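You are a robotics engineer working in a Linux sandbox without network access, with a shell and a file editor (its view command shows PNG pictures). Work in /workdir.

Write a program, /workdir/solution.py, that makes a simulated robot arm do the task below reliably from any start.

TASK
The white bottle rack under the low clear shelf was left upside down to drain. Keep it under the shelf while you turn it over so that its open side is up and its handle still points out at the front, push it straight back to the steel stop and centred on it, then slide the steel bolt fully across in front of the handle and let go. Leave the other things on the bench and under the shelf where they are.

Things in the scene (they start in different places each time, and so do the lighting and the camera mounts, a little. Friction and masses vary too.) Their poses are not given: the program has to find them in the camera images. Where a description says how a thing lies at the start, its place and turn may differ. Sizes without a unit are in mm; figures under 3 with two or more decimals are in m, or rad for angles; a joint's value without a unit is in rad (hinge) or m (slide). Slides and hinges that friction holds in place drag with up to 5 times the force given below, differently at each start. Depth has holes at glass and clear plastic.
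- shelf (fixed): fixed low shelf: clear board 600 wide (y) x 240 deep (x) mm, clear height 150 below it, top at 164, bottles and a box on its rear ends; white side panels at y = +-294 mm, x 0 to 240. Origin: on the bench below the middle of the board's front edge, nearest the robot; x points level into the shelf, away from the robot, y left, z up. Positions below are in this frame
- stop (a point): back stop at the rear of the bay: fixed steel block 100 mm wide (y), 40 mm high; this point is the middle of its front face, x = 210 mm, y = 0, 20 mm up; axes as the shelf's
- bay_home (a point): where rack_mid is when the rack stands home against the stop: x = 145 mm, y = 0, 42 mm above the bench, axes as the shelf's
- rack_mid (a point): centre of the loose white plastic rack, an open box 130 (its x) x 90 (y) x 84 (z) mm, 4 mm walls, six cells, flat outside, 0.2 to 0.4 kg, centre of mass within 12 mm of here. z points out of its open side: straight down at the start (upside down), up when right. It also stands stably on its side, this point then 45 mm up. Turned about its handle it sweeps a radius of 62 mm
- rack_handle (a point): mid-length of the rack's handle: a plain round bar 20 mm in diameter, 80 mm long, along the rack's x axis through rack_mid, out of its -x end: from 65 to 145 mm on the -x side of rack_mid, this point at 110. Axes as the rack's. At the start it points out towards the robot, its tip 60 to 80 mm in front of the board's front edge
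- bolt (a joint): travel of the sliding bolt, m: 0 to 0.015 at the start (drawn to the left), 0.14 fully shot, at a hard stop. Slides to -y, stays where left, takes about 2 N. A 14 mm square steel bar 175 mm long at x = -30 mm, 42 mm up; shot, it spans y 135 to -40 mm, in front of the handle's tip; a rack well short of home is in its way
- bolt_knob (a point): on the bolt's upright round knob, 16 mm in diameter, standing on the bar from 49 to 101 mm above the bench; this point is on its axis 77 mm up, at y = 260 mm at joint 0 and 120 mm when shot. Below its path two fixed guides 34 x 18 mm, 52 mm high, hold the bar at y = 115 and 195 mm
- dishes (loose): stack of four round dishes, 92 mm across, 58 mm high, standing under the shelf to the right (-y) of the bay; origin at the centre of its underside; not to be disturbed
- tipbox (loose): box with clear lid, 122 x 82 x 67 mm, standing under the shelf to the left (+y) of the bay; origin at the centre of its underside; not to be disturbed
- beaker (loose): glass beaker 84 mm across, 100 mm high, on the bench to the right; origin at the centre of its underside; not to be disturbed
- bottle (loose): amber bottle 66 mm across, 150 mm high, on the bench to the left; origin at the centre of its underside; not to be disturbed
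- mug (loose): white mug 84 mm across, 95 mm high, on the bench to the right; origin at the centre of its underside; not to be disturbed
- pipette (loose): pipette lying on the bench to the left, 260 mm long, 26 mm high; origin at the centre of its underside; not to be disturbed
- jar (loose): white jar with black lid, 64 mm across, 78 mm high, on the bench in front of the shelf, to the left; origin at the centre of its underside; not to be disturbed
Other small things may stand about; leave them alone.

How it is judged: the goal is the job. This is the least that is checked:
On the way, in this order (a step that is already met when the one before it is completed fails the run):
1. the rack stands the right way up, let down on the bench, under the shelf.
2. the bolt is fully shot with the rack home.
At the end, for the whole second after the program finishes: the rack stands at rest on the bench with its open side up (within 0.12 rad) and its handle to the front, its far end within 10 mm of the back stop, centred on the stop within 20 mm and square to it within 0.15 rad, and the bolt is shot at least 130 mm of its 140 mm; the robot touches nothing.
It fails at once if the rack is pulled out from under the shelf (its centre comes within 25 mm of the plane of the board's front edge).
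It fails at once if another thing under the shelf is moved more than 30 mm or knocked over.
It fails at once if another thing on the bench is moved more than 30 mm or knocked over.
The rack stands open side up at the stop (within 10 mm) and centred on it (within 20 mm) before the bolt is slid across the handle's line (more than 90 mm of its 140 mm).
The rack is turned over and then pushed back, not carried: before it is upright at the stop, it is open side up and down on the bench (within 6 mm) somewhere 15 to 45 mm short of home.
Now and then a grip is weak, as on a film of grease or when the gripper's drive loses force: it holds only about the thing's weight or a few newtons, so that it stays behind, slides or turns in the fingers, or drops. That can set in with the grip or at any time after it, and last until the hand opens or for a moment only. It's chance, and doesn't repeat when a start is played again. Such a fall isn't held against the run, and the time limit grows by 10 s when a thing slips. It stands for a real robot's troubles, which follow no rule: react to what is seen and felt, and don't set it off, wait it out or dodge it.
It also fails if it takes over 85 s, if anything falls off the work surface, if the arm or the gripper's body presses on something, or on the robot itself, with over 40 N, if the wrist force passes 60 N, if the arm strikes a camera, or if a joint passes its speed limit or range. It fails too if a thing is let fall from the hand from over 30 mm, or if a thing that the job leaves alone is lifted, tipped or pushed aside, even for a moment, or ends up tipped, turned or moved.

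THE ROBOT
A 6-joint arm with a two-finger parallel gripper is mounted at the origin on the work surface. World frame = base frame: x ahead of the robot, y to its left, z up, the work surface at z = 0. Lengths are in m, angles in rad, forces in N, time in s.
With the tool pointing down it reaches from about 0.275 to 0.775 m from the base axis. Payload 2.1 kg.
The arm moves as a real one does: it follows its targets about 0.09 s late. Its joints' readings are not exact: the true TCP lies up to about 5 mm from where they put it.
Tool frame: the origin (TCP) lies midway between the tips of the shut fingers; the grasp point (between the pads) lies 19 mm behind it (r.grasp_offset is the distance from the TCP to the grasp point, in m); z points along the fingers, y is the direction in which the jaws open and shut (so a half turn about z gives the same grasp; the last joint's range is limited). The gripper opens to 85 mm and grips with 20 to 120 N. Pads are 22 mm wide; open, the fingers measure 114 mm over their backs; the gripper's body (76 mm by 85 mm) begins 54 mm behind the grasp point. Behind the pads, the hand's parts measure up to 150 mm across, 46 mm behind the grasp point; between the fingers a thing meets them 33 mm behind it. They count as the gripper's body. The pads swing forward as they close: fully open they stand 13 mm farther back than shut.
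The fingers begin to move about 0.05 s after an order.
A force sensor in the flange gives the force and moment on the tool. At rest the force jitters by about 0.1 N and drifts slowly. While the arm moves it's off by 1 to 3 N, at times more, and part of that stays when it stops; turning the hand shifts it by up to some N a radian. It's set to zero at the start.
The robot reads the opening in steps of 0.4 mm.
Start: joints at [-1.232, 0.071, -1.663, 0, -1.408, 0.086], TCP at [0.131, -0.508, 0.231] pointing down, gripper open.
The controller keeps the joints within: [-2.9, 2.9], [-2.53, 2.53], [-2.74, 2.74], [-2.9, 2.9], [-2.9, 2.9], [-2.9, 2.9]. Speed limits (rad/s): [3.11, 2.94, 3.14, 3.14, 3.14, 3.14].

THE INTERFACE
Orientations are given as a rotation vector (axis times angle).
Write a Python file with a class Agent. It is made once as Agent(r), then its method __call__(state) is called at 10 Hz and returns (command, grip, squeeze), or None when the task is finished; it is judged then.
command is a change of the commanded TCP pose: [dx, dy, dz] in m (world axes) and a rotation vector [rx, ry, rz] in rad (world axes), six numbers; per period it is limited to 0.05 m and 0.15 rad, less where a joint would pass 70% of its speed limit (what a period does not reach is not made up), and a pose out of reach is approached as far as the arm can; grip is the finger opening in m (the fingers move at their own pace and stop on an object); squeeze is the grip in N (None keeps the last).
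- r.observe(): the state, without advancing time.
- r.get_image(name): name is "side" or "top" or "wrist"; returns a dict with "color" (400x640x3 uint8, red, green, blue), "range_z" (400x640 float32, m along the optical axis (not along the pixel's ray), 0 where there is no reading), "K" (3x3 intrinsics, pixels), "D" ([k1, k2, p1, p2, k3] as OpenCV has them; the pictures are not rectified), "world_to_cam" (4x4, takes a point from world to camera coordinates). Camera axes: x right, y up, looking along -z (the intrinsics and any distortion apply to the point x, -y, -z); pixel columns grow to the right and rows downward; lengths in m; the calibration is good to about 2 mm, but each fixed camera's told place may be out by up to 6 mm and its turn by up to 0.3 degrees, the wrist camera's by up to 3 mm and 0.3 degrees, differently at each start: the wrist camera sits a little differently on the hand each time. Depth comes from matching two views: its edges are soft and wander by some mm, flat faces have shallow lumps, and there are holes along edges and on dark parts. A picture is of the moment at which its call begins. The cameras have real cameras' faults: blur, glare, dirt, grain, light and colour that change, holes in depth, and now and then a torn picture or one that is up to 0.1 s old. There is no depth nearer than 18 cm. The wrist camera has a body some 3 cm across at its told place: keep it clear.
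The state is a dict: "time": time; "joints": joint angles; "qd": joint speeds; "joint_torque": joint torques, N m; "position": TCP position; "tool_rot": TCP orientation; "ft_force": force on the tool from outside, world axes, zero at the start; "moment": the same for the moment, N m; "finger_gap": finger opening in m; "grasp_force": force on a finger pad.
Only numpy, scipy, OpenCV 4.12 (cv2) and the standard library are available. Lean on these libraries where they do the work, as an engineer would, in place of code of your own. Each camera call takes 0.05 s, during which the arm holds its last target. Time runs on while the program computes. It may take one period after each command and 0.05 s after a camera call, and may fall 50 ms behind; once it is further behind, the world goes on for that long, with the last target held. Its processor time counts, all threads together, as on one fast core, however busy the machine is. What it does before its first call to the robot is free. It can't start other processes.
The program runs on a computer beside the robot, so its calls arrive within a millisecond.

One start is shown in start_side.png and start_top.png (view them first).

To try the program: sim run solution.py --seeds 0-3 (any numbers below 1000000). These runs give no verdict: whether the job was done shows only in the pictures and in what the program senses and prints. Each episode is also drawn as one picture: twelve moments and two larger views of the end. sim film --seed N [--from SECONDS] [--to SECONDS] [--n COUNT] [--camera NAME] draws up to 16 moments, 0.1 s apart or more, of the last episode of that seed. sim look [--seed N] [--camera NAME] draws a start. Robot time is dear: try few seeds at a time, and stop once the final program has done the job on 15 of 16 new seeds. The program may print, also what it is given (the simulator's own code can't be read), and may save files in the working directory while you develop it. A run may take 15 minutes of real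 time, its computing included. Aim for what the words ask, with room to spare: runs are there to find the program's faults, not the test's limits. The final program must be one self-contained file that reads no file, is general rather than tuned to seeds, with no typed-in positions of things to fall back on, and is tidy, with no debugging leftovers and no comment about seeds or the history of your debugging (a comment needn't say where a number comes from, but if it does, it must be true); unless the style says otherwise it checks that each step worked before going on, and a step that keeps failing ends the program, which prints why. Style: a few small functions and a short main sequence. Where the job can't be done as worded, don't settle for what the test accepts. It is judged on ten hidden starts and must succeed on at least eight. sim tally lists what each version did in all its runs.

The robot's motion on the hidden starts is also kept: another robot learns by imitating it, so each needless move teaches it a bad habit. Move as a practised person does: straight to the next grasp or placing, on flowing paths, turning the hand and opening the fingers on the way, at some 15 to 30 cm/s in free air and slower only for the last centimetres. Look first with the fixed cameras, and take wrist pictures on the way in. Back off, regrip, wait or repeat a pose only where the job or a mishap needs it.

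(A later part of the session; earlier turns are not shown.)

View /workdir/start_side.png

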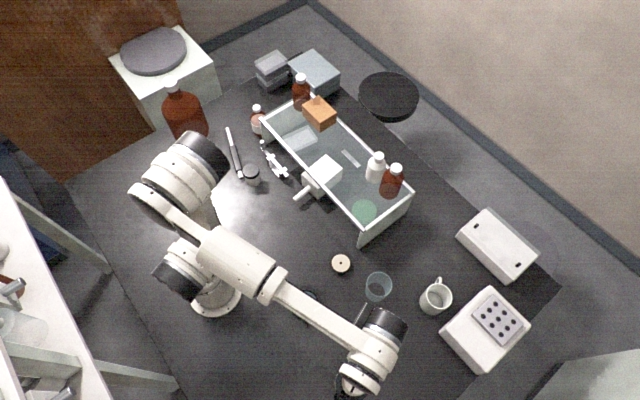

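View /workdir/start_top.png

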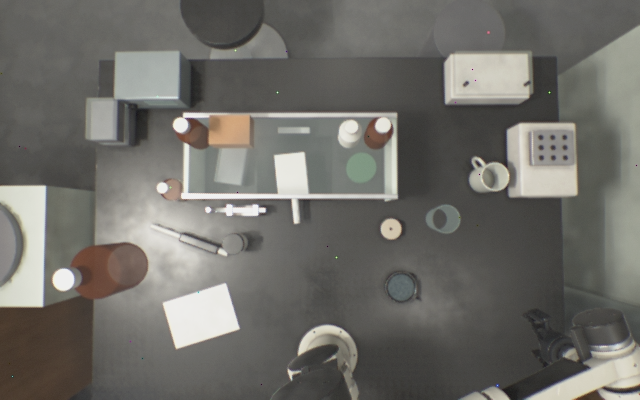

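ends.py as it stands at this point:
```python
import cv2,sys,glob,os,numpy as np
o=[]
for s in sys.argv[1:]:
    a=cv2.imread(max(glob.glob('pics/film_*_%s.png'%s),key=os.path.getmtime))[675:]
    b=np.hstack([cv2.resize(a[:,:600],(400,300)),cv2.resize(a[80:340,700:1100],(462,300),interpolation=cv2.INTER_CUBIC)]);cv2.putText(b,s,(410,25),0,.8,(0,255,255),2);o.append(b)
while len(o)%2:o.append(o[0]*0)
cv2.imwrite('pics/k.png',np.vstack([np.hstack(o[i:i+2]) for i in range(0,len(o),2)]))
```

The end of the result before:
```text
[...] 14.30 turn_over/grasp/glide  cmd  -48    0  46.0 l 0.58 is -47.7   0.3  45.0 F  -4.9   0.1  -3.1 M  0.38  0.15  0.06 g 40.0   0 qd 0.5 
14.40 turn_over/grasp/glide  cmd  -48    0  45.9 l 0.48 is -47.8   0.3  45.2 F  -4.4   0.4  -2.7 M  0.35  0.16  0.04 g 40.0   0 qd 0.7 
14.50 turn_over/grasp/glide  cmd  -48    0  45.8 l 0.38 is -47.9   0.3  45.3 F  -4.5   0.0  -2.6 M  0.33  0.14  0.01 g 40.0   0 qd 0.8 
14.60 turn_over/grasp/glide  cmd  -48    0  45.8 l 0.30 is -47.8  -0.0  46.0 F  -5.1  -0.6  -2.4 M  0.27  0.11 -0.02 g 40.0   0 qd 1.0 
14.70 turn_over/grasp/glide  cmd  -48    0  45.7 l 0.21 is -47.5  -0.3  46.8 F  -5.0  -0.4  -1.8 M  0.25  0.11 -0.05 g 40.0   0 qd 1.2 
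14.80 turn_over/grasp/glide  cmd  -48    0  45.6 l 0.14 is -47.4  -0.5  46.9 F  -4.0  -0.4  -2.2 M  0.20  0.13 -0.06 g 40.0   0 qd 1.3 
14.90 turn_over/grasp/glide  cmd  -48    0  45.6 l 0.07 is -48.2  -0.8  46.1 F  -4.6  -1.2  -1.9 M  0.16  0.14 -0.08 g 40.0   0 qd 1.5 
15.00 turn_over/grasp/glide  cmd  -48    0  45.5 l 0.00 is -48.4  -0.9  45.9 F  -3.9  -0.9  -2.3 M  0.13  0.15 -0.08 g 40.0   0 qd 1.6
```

```bash
cd /workdir; md5sum solution.py; sim run solution.py --seeds 200-207 | grep -v drawn; python3 ends.py $(seq 200 207)
```

View /workdir/pics/k.png

```text
9f68aa27c2048bf69c31ef57939db6db  solution.py
seed 200: ran (27.45 s)
  peaks (forces smoothed over 0.04 s; joint_speed as a share of its limit): {'wrist_N': 20.84, 'joint_speed': 0.63}
seed 201: ran (26.55 s)
  peaks (forces smoothed over 0.04 s; joint_speed as a share of its limit): {'wrist_N': 20.09, 'joint_speed': 0.53}
seed 202: ran (26.15 s)
  peaks (forces smoothed over 0.04 s; joint_speed as a share of its limit): {'wrist_N': 23.01, 'joint_speed': 0.61}
seed 203: ran (26.6 s, 0.05 s of it while the program computed)
  peaks (forces smoothed over 0.04 s; joint_speed as a share of its limit): {'wrist_N': 30.4, 'joint_speed': 0.55}
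seed 204: ran (27.35 s)
  peaks (forces smoothed over 0.04 s; joint_speed as a share of its limit): {'wrist_N': 23.06, 'joint_speed': 0.54}
seed 205: ran (26.45 s)
  peaks (forces smoothed over 0.04 s; joint_speed as a share of its limit): {'wrist_N': 25.98, 'joint_speed': 0.55}
seed 206: ran (26.45 s)
  peaks (forces smoothed over 0.04 s; joint_speed as a share of its limit): {'wrist_N': 34.6, 'joint_speed': 0.63}
seed 207: ran (26.45 s)
  peaks (forces smoothed over 0.04 s; joint_speed as a share of its limit): {'wrist_N': 19.82, 'joint_speed': 0.56}
8 run
```

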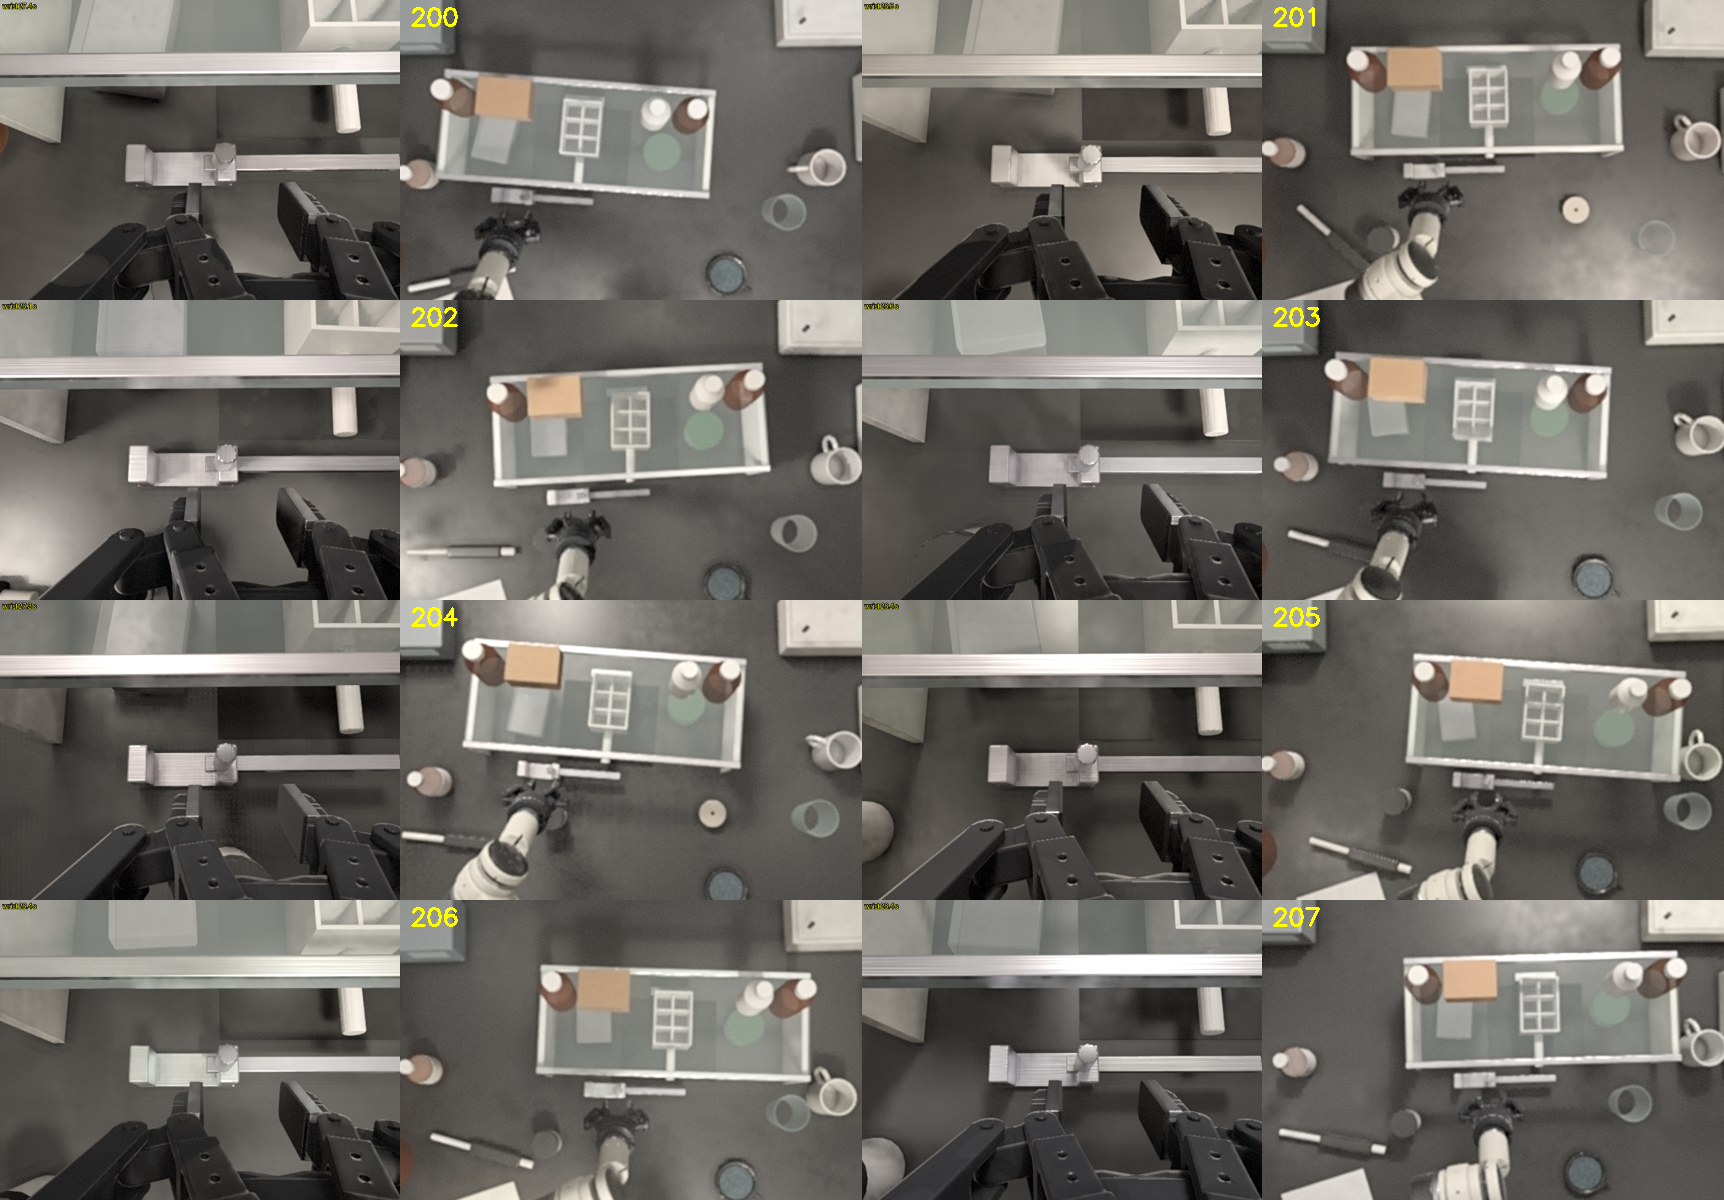

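```bash
cd /workdir; sim run solution.py --seeds 208-215 | grep -v drawn; python3 ends.py $(seq 208 215); sim film --seed 204 --camera top --n 16
```

View /workdir/pics/k.png

```text
seed 208: ran (27.55 s)
  peaks (forces smoothed over 0.04 s; joint_speed as a share of its limit): {'wrist_N': 22.4, 'joint_speed': 0.6}
seed 209: ran (27.15 s)
  peaks (forces smoothed over 0.04 s; joint_speed as a share of its limit): {'wrist_N': 21.78, 'joint_speed': 0.56}
seed 210: ran (27.15 s)
  peaks (forces smoothed over 0.04 s; joint_speed as a share of its limit): {'wrist_N': 17.39, 'joint_speed': 0.54}
seed 211: ran (26.55 s)
  peaks (forces smoothed over 0.04 s; joint_speed as a share of its limit): {'wrist_N': 28.76, 'joint_speed': 0.54}
seed 212: ran (27.75 s)
  peaks (forces smoothed over 0.04 s; joint_speed as a share of its limit): {'wrist_N': 25.51, 'joint_speed': 0.58}
seed 213: ran (26.45 s)
  peaks (forces smoothed over 0.04 s; joint_speed as a share of its limit): {'wrist_N': 26.09, 'joint_speed': 0.56}
seed 214: ran (26.4 s, 0.05 s of it while the program computed)
  peaks (forces smoothed over 0.04 s; joint_speed as a share of its limit): {'wrist_N': 19.08, 'joint_speed': 0.53}
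seed 215: ran (27.15 s)
  peaks (forces smoothed over 0.04 s; joint_speed as a share of its limit): {'wrist_N': 16.56, 'joint_speed': 0.57}
8 run
picture: /workdir/pics/part_1_204.png
```

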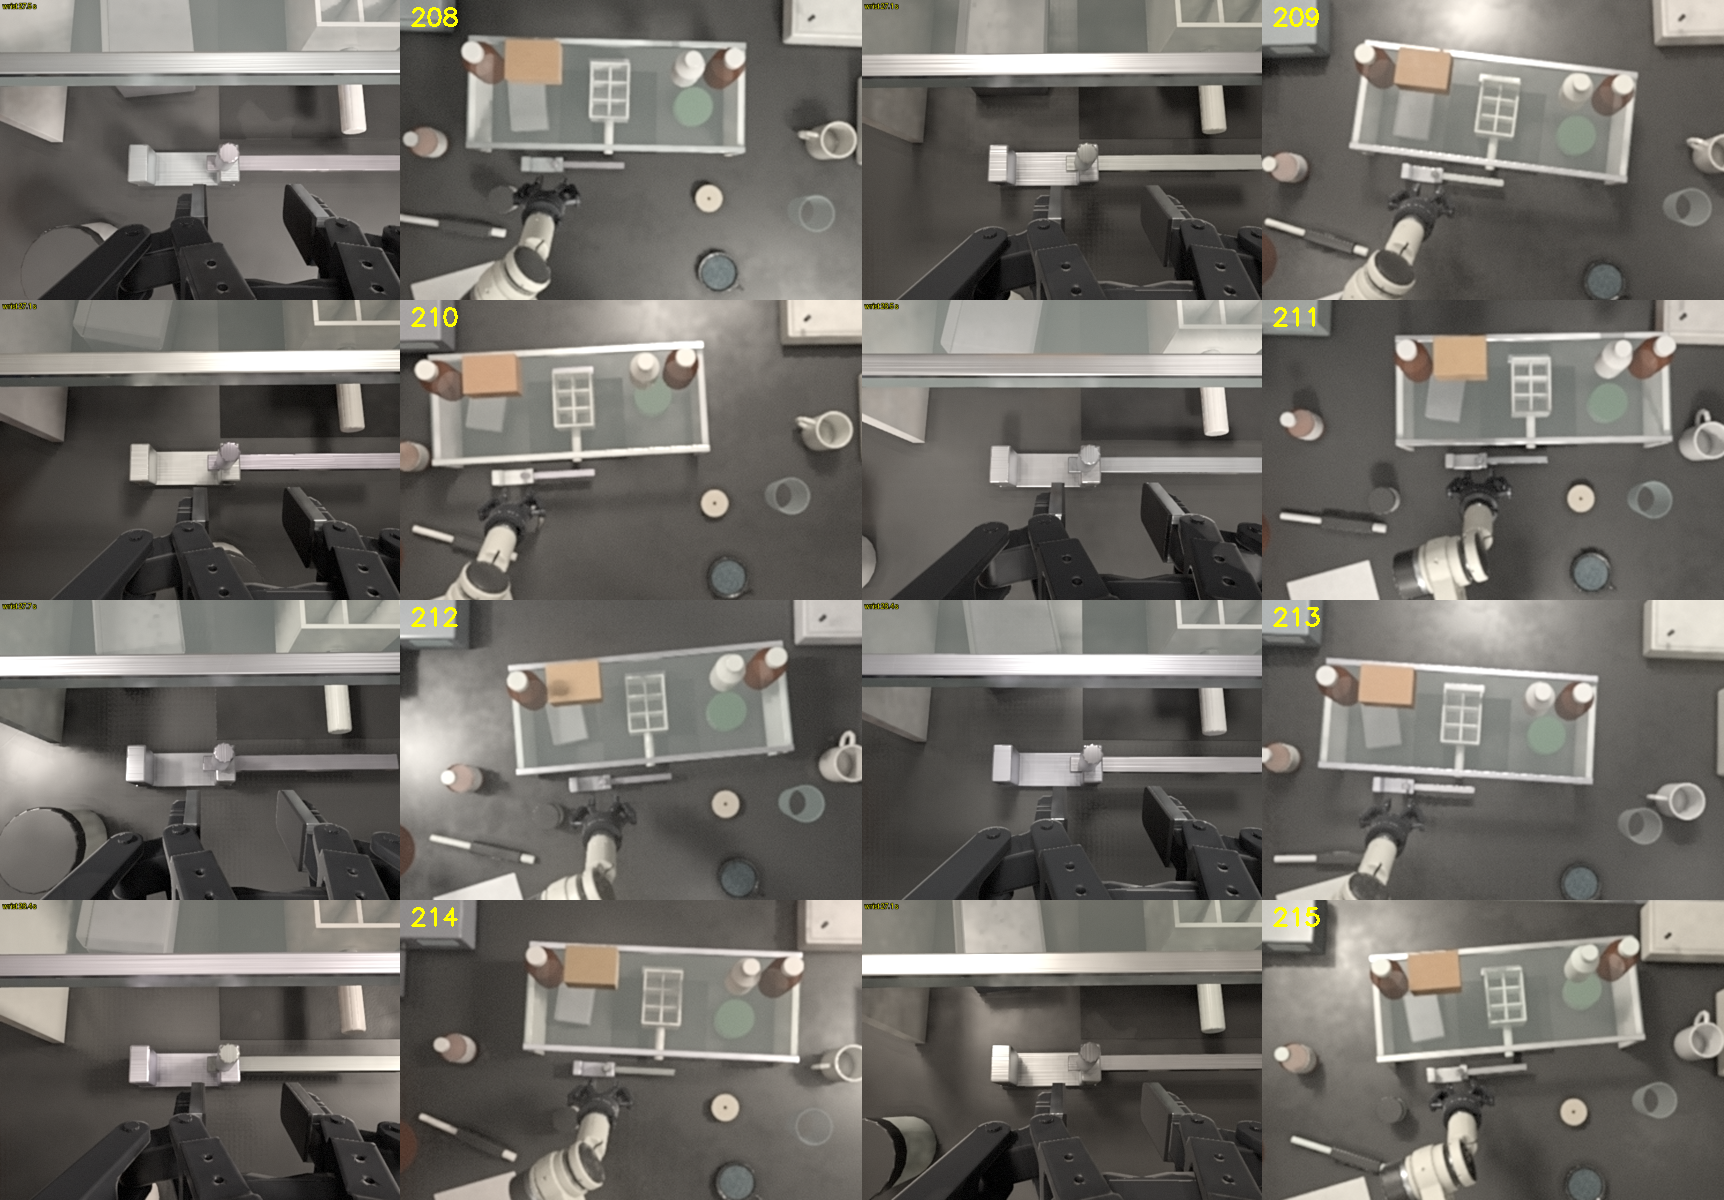

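```bash
cd /workdir; for s in 200 204 210 209 203 213; do sim film --seed $s --camera top --from 0 --to 16.5 --n 2; done; python3 - <<'E'
import cv2,glob,pickle,numpy as np
o=[]
for s in (200,204,210,209,203,213):
    a=cv2.imread(sorted(glob.glob('pics/part_*_%d.png'%s),key=lambda f:int(f.split('_')[1]))[-1]);o.append(a)
print(o[0].shape);cv2.imwrite('pics/k.png',np.vstack([np.hstack(o[i:i+2]) for i in range(0,6,2)]))
from scipy.spatial.transform import Rotation as R
for f in glob.glob('data/keep/run_*')+glob.glob('data/run_*'):
    log,_=pickle.load(open(f,'rb'));o,ax=log[-1][4],log[-1][5]
    C=np.array([ax.inv().apply(l[0]['position']+R.from_rotvec(l[0]['tool_rot']).apply([.0663,-.0234,-.1431])-o) for l in log])
    d=np.hypot(np.maximum(0,-.003-C[:,0]),np.maximum(0,np.maximum(.15-C[:,2],C[:,2]-.167)));i=d.argmin();print(f,'camera centre to board %.0f mm'%(d[i]*1e3),log[i][2])
E
sim tally; md5sum solution.py; grep -n -i "seed\|open(" solution.py; wc -l solution.py; awk 'length>120' solution.py
```

View /workdir/pics/k.png

```text
picture: /workdir/pics/part_2_200.png
picture: /workdir/pics/part_3_204.png
picture: /workdir/pics/part_4_210.png
picture: /workdir/pics/part_5_209.png
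picture: /workdir/pics/part_6_203.png
picture: /workdir/pics/part_7_213.png
(450, 1200, 3)
data/keep/run_4710_46.pkl camera centre to board 32 mm push_home/push
data/keep/run_5119_-135.pkl camera centre to board 31 mm push_home/push
data/keep/run_4849_-37.pkl camera centre to board 32 mm push_home/push
data/keep/run_4967_-8.pkl camera centre to board 36 mm 
data/run_4967_-8.pkl camera centre to board 32 mm push_home/push
versions 1-5: 25 runs
version 6, dev.py: 4 runs, on seeds 2,9,33,46; peak wrist force 43 N, highest fall 1 mm, largest shift of a thing to be left alone 2 mm
version 7, slipC.py: 1 runs, on seeds 7; peak wrist force 23 N, highest fall 0 mm, largest shift of a thing to be left alone 0 mm
version 8, slipA.py: 1 runs, on seeds 5; peak wrist force 16 N, highest fall 0 mm, largest shift of a thing to be left alone 0 mm
version 9, slipB.py: 1 runs, on seeds 6; peak wrist force 52 N, highest fall 4 mm, largest shift of a thing to be left alone 0 mm
version 10, slipB.py: 1 runs, on seeds 6; peak wrist force 37 N, highest fall 2 mm, largest shift of a thing to be left alone 0 mm
version 11, slipC.py: 1 runs, on seeds 10; peak wrist force 22 N, highest fall 0 mm, largest shift of a thing to be left alone 0 mm
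version 12, slipA.py: 1 runs, on seeds 11; peak wrist force 25 N, highest fall 0 mm, largest shift of a thing to be left alone 0 mm
version 13, solution.py: 8 runs, on seeds 100-107; peak wrist force 31 N, highest fall 2 mm, largest shift of a thing to be left alone 0 mm
version 14, dev.py: 1 runs, on seeds 105; peak wrist force 10 N, highest fall 2 mm, largest shift of a thing to be left alone 0 mm
version 15, dev.py: 1 runs, on seeds 105; peak wrist force 8 N, highest fall 2 mm, largest shift of a thing to be left alone 0 mm
version 16, solution.py as it stands: 17 runs, on seeds 105,200-215; peak wrist force 35 N, highest fall 0 mm, largest shift of a thing to be left alone 0 mm
version 17, dev.py: 1 runs, on seeds 105; peak wrist force 20 N, highest fall 0 mm, largest shift of a thing to be left alone 0 mm
9f68aa27c2048bf69c31ef57939db6db  solution.py
564 solution.py
```

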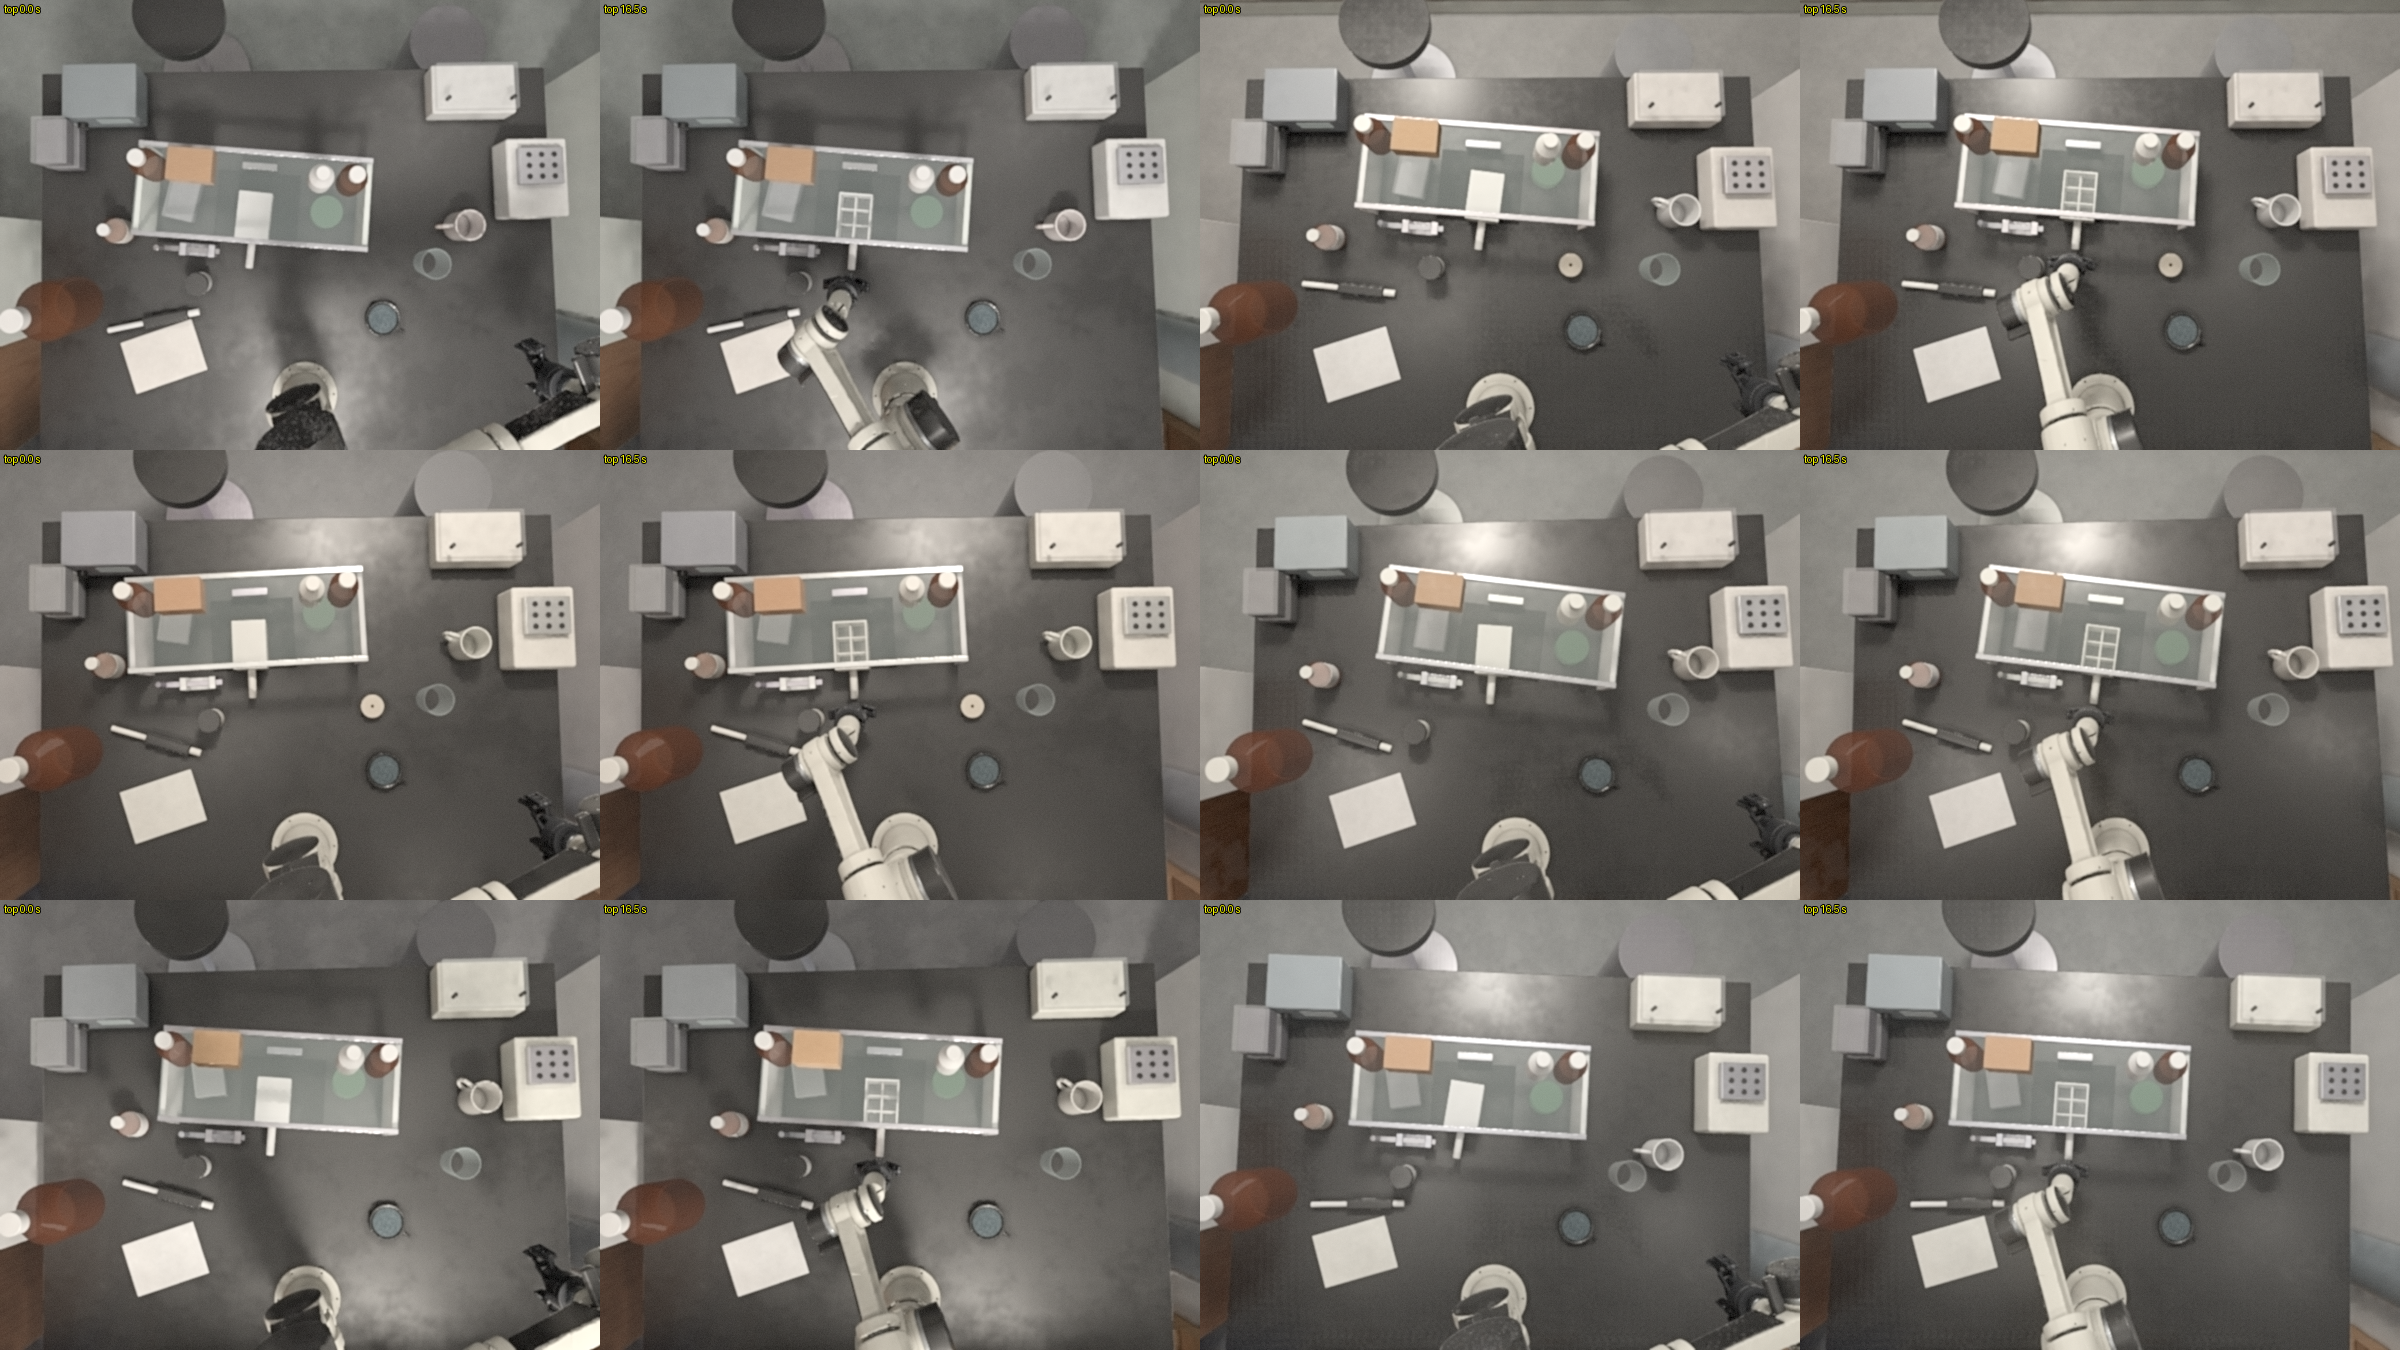

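```bash
cd /workdir; sim film --seed 33 --camera top --from 0 --to 32 --n 2; sim film --seed 46 --camera top --from 0 --to 26 --n 2; python3 - <<'E'
import cv2,glob,numpy as np
o=[]
for s in (33,46):
    a=cv2.imread(sorted(glob.glob('pics/part_*_%d.png'%s),key=lambda f:int(f.split('_')[1]))[-1]).astype(float)
    A,B=a[120:340,130:470],a[120:340,730:1070]
    o.append(cv2.resize(np.hstack([A,B,np.clip(128+5*(B-A),0,255)]).astype(np.uint8),None,fx=2,fy=2,interpolation=cv2.INTER_CUBIC))
cv2.imwrite('pics/k.png',np.vstack(o))
E
```

View /workdir/pics/k.png

```text
picture: /workdir/pics/part_8_33.png
picture: /workdir/pics/part_9_46.png
```

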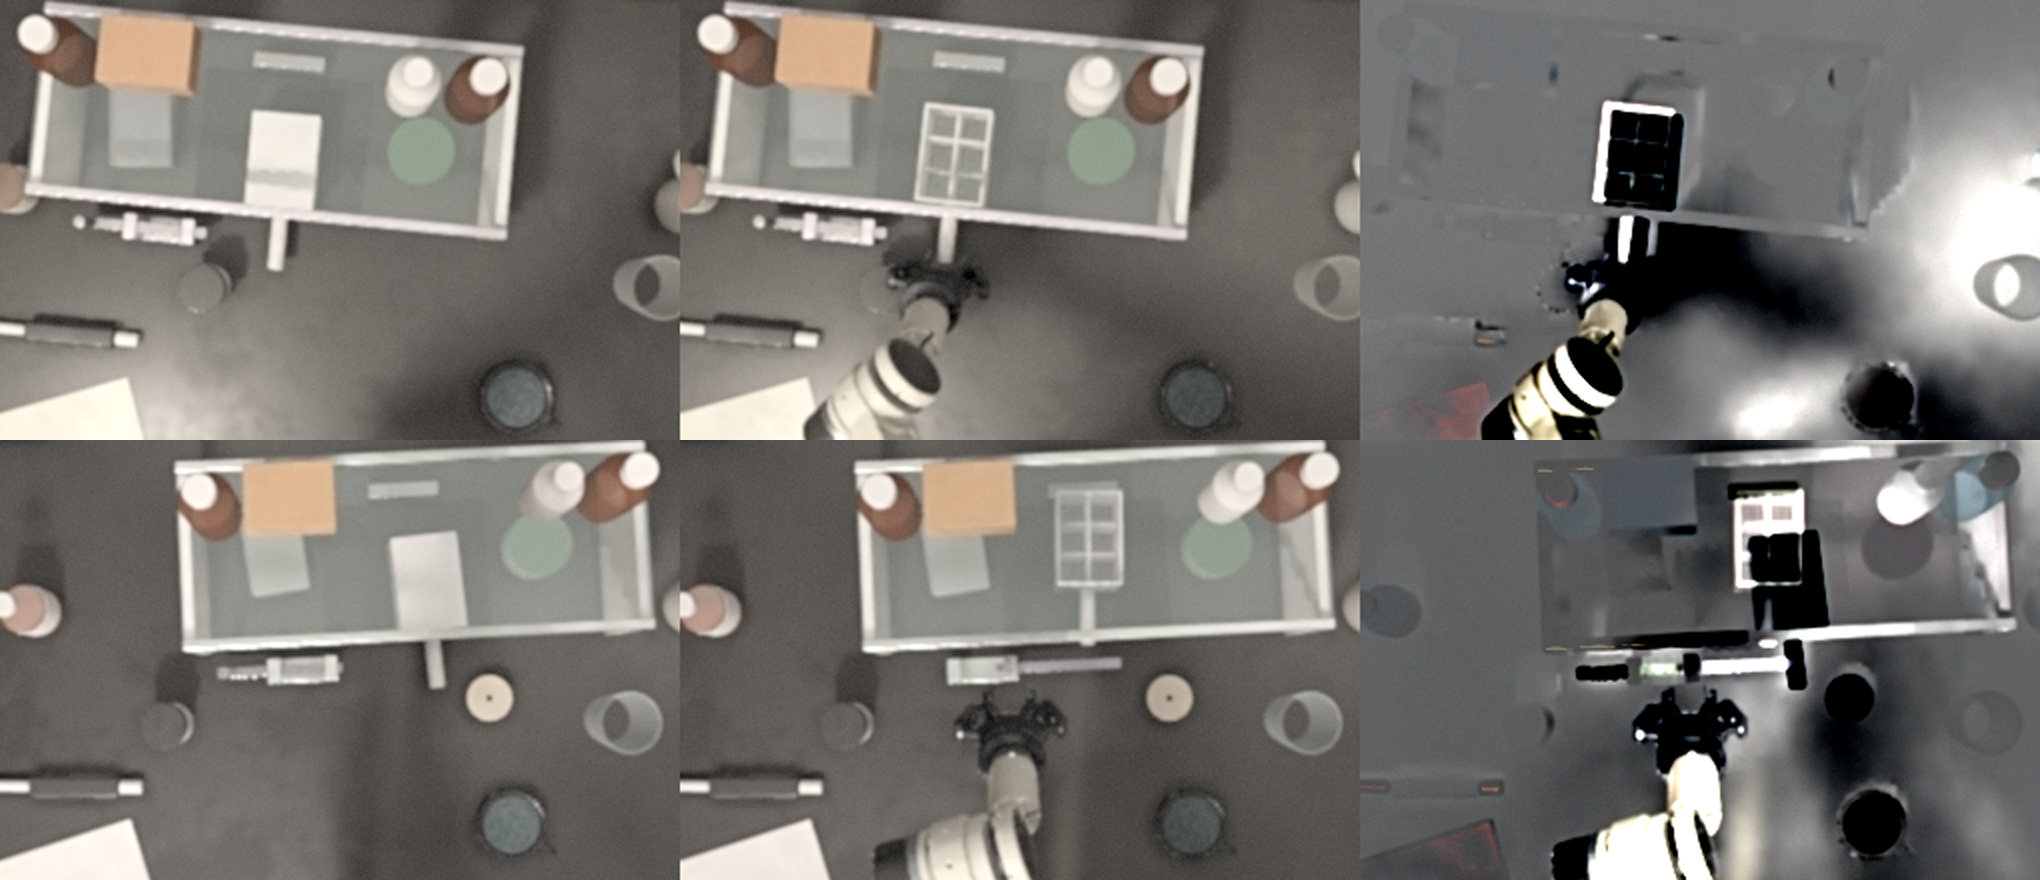

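```bash
cd /workdir; rm -rf data __pycache__ *.txt; find . -maxdepth 1 -name '*.py' ! -name solution.py -delete; ls; md5sum solution.py
```

```text
pics
solution.py
start_side.png
start_top.png
9f68aa27c2048bf69c31ef57939db6db  solution.py
```

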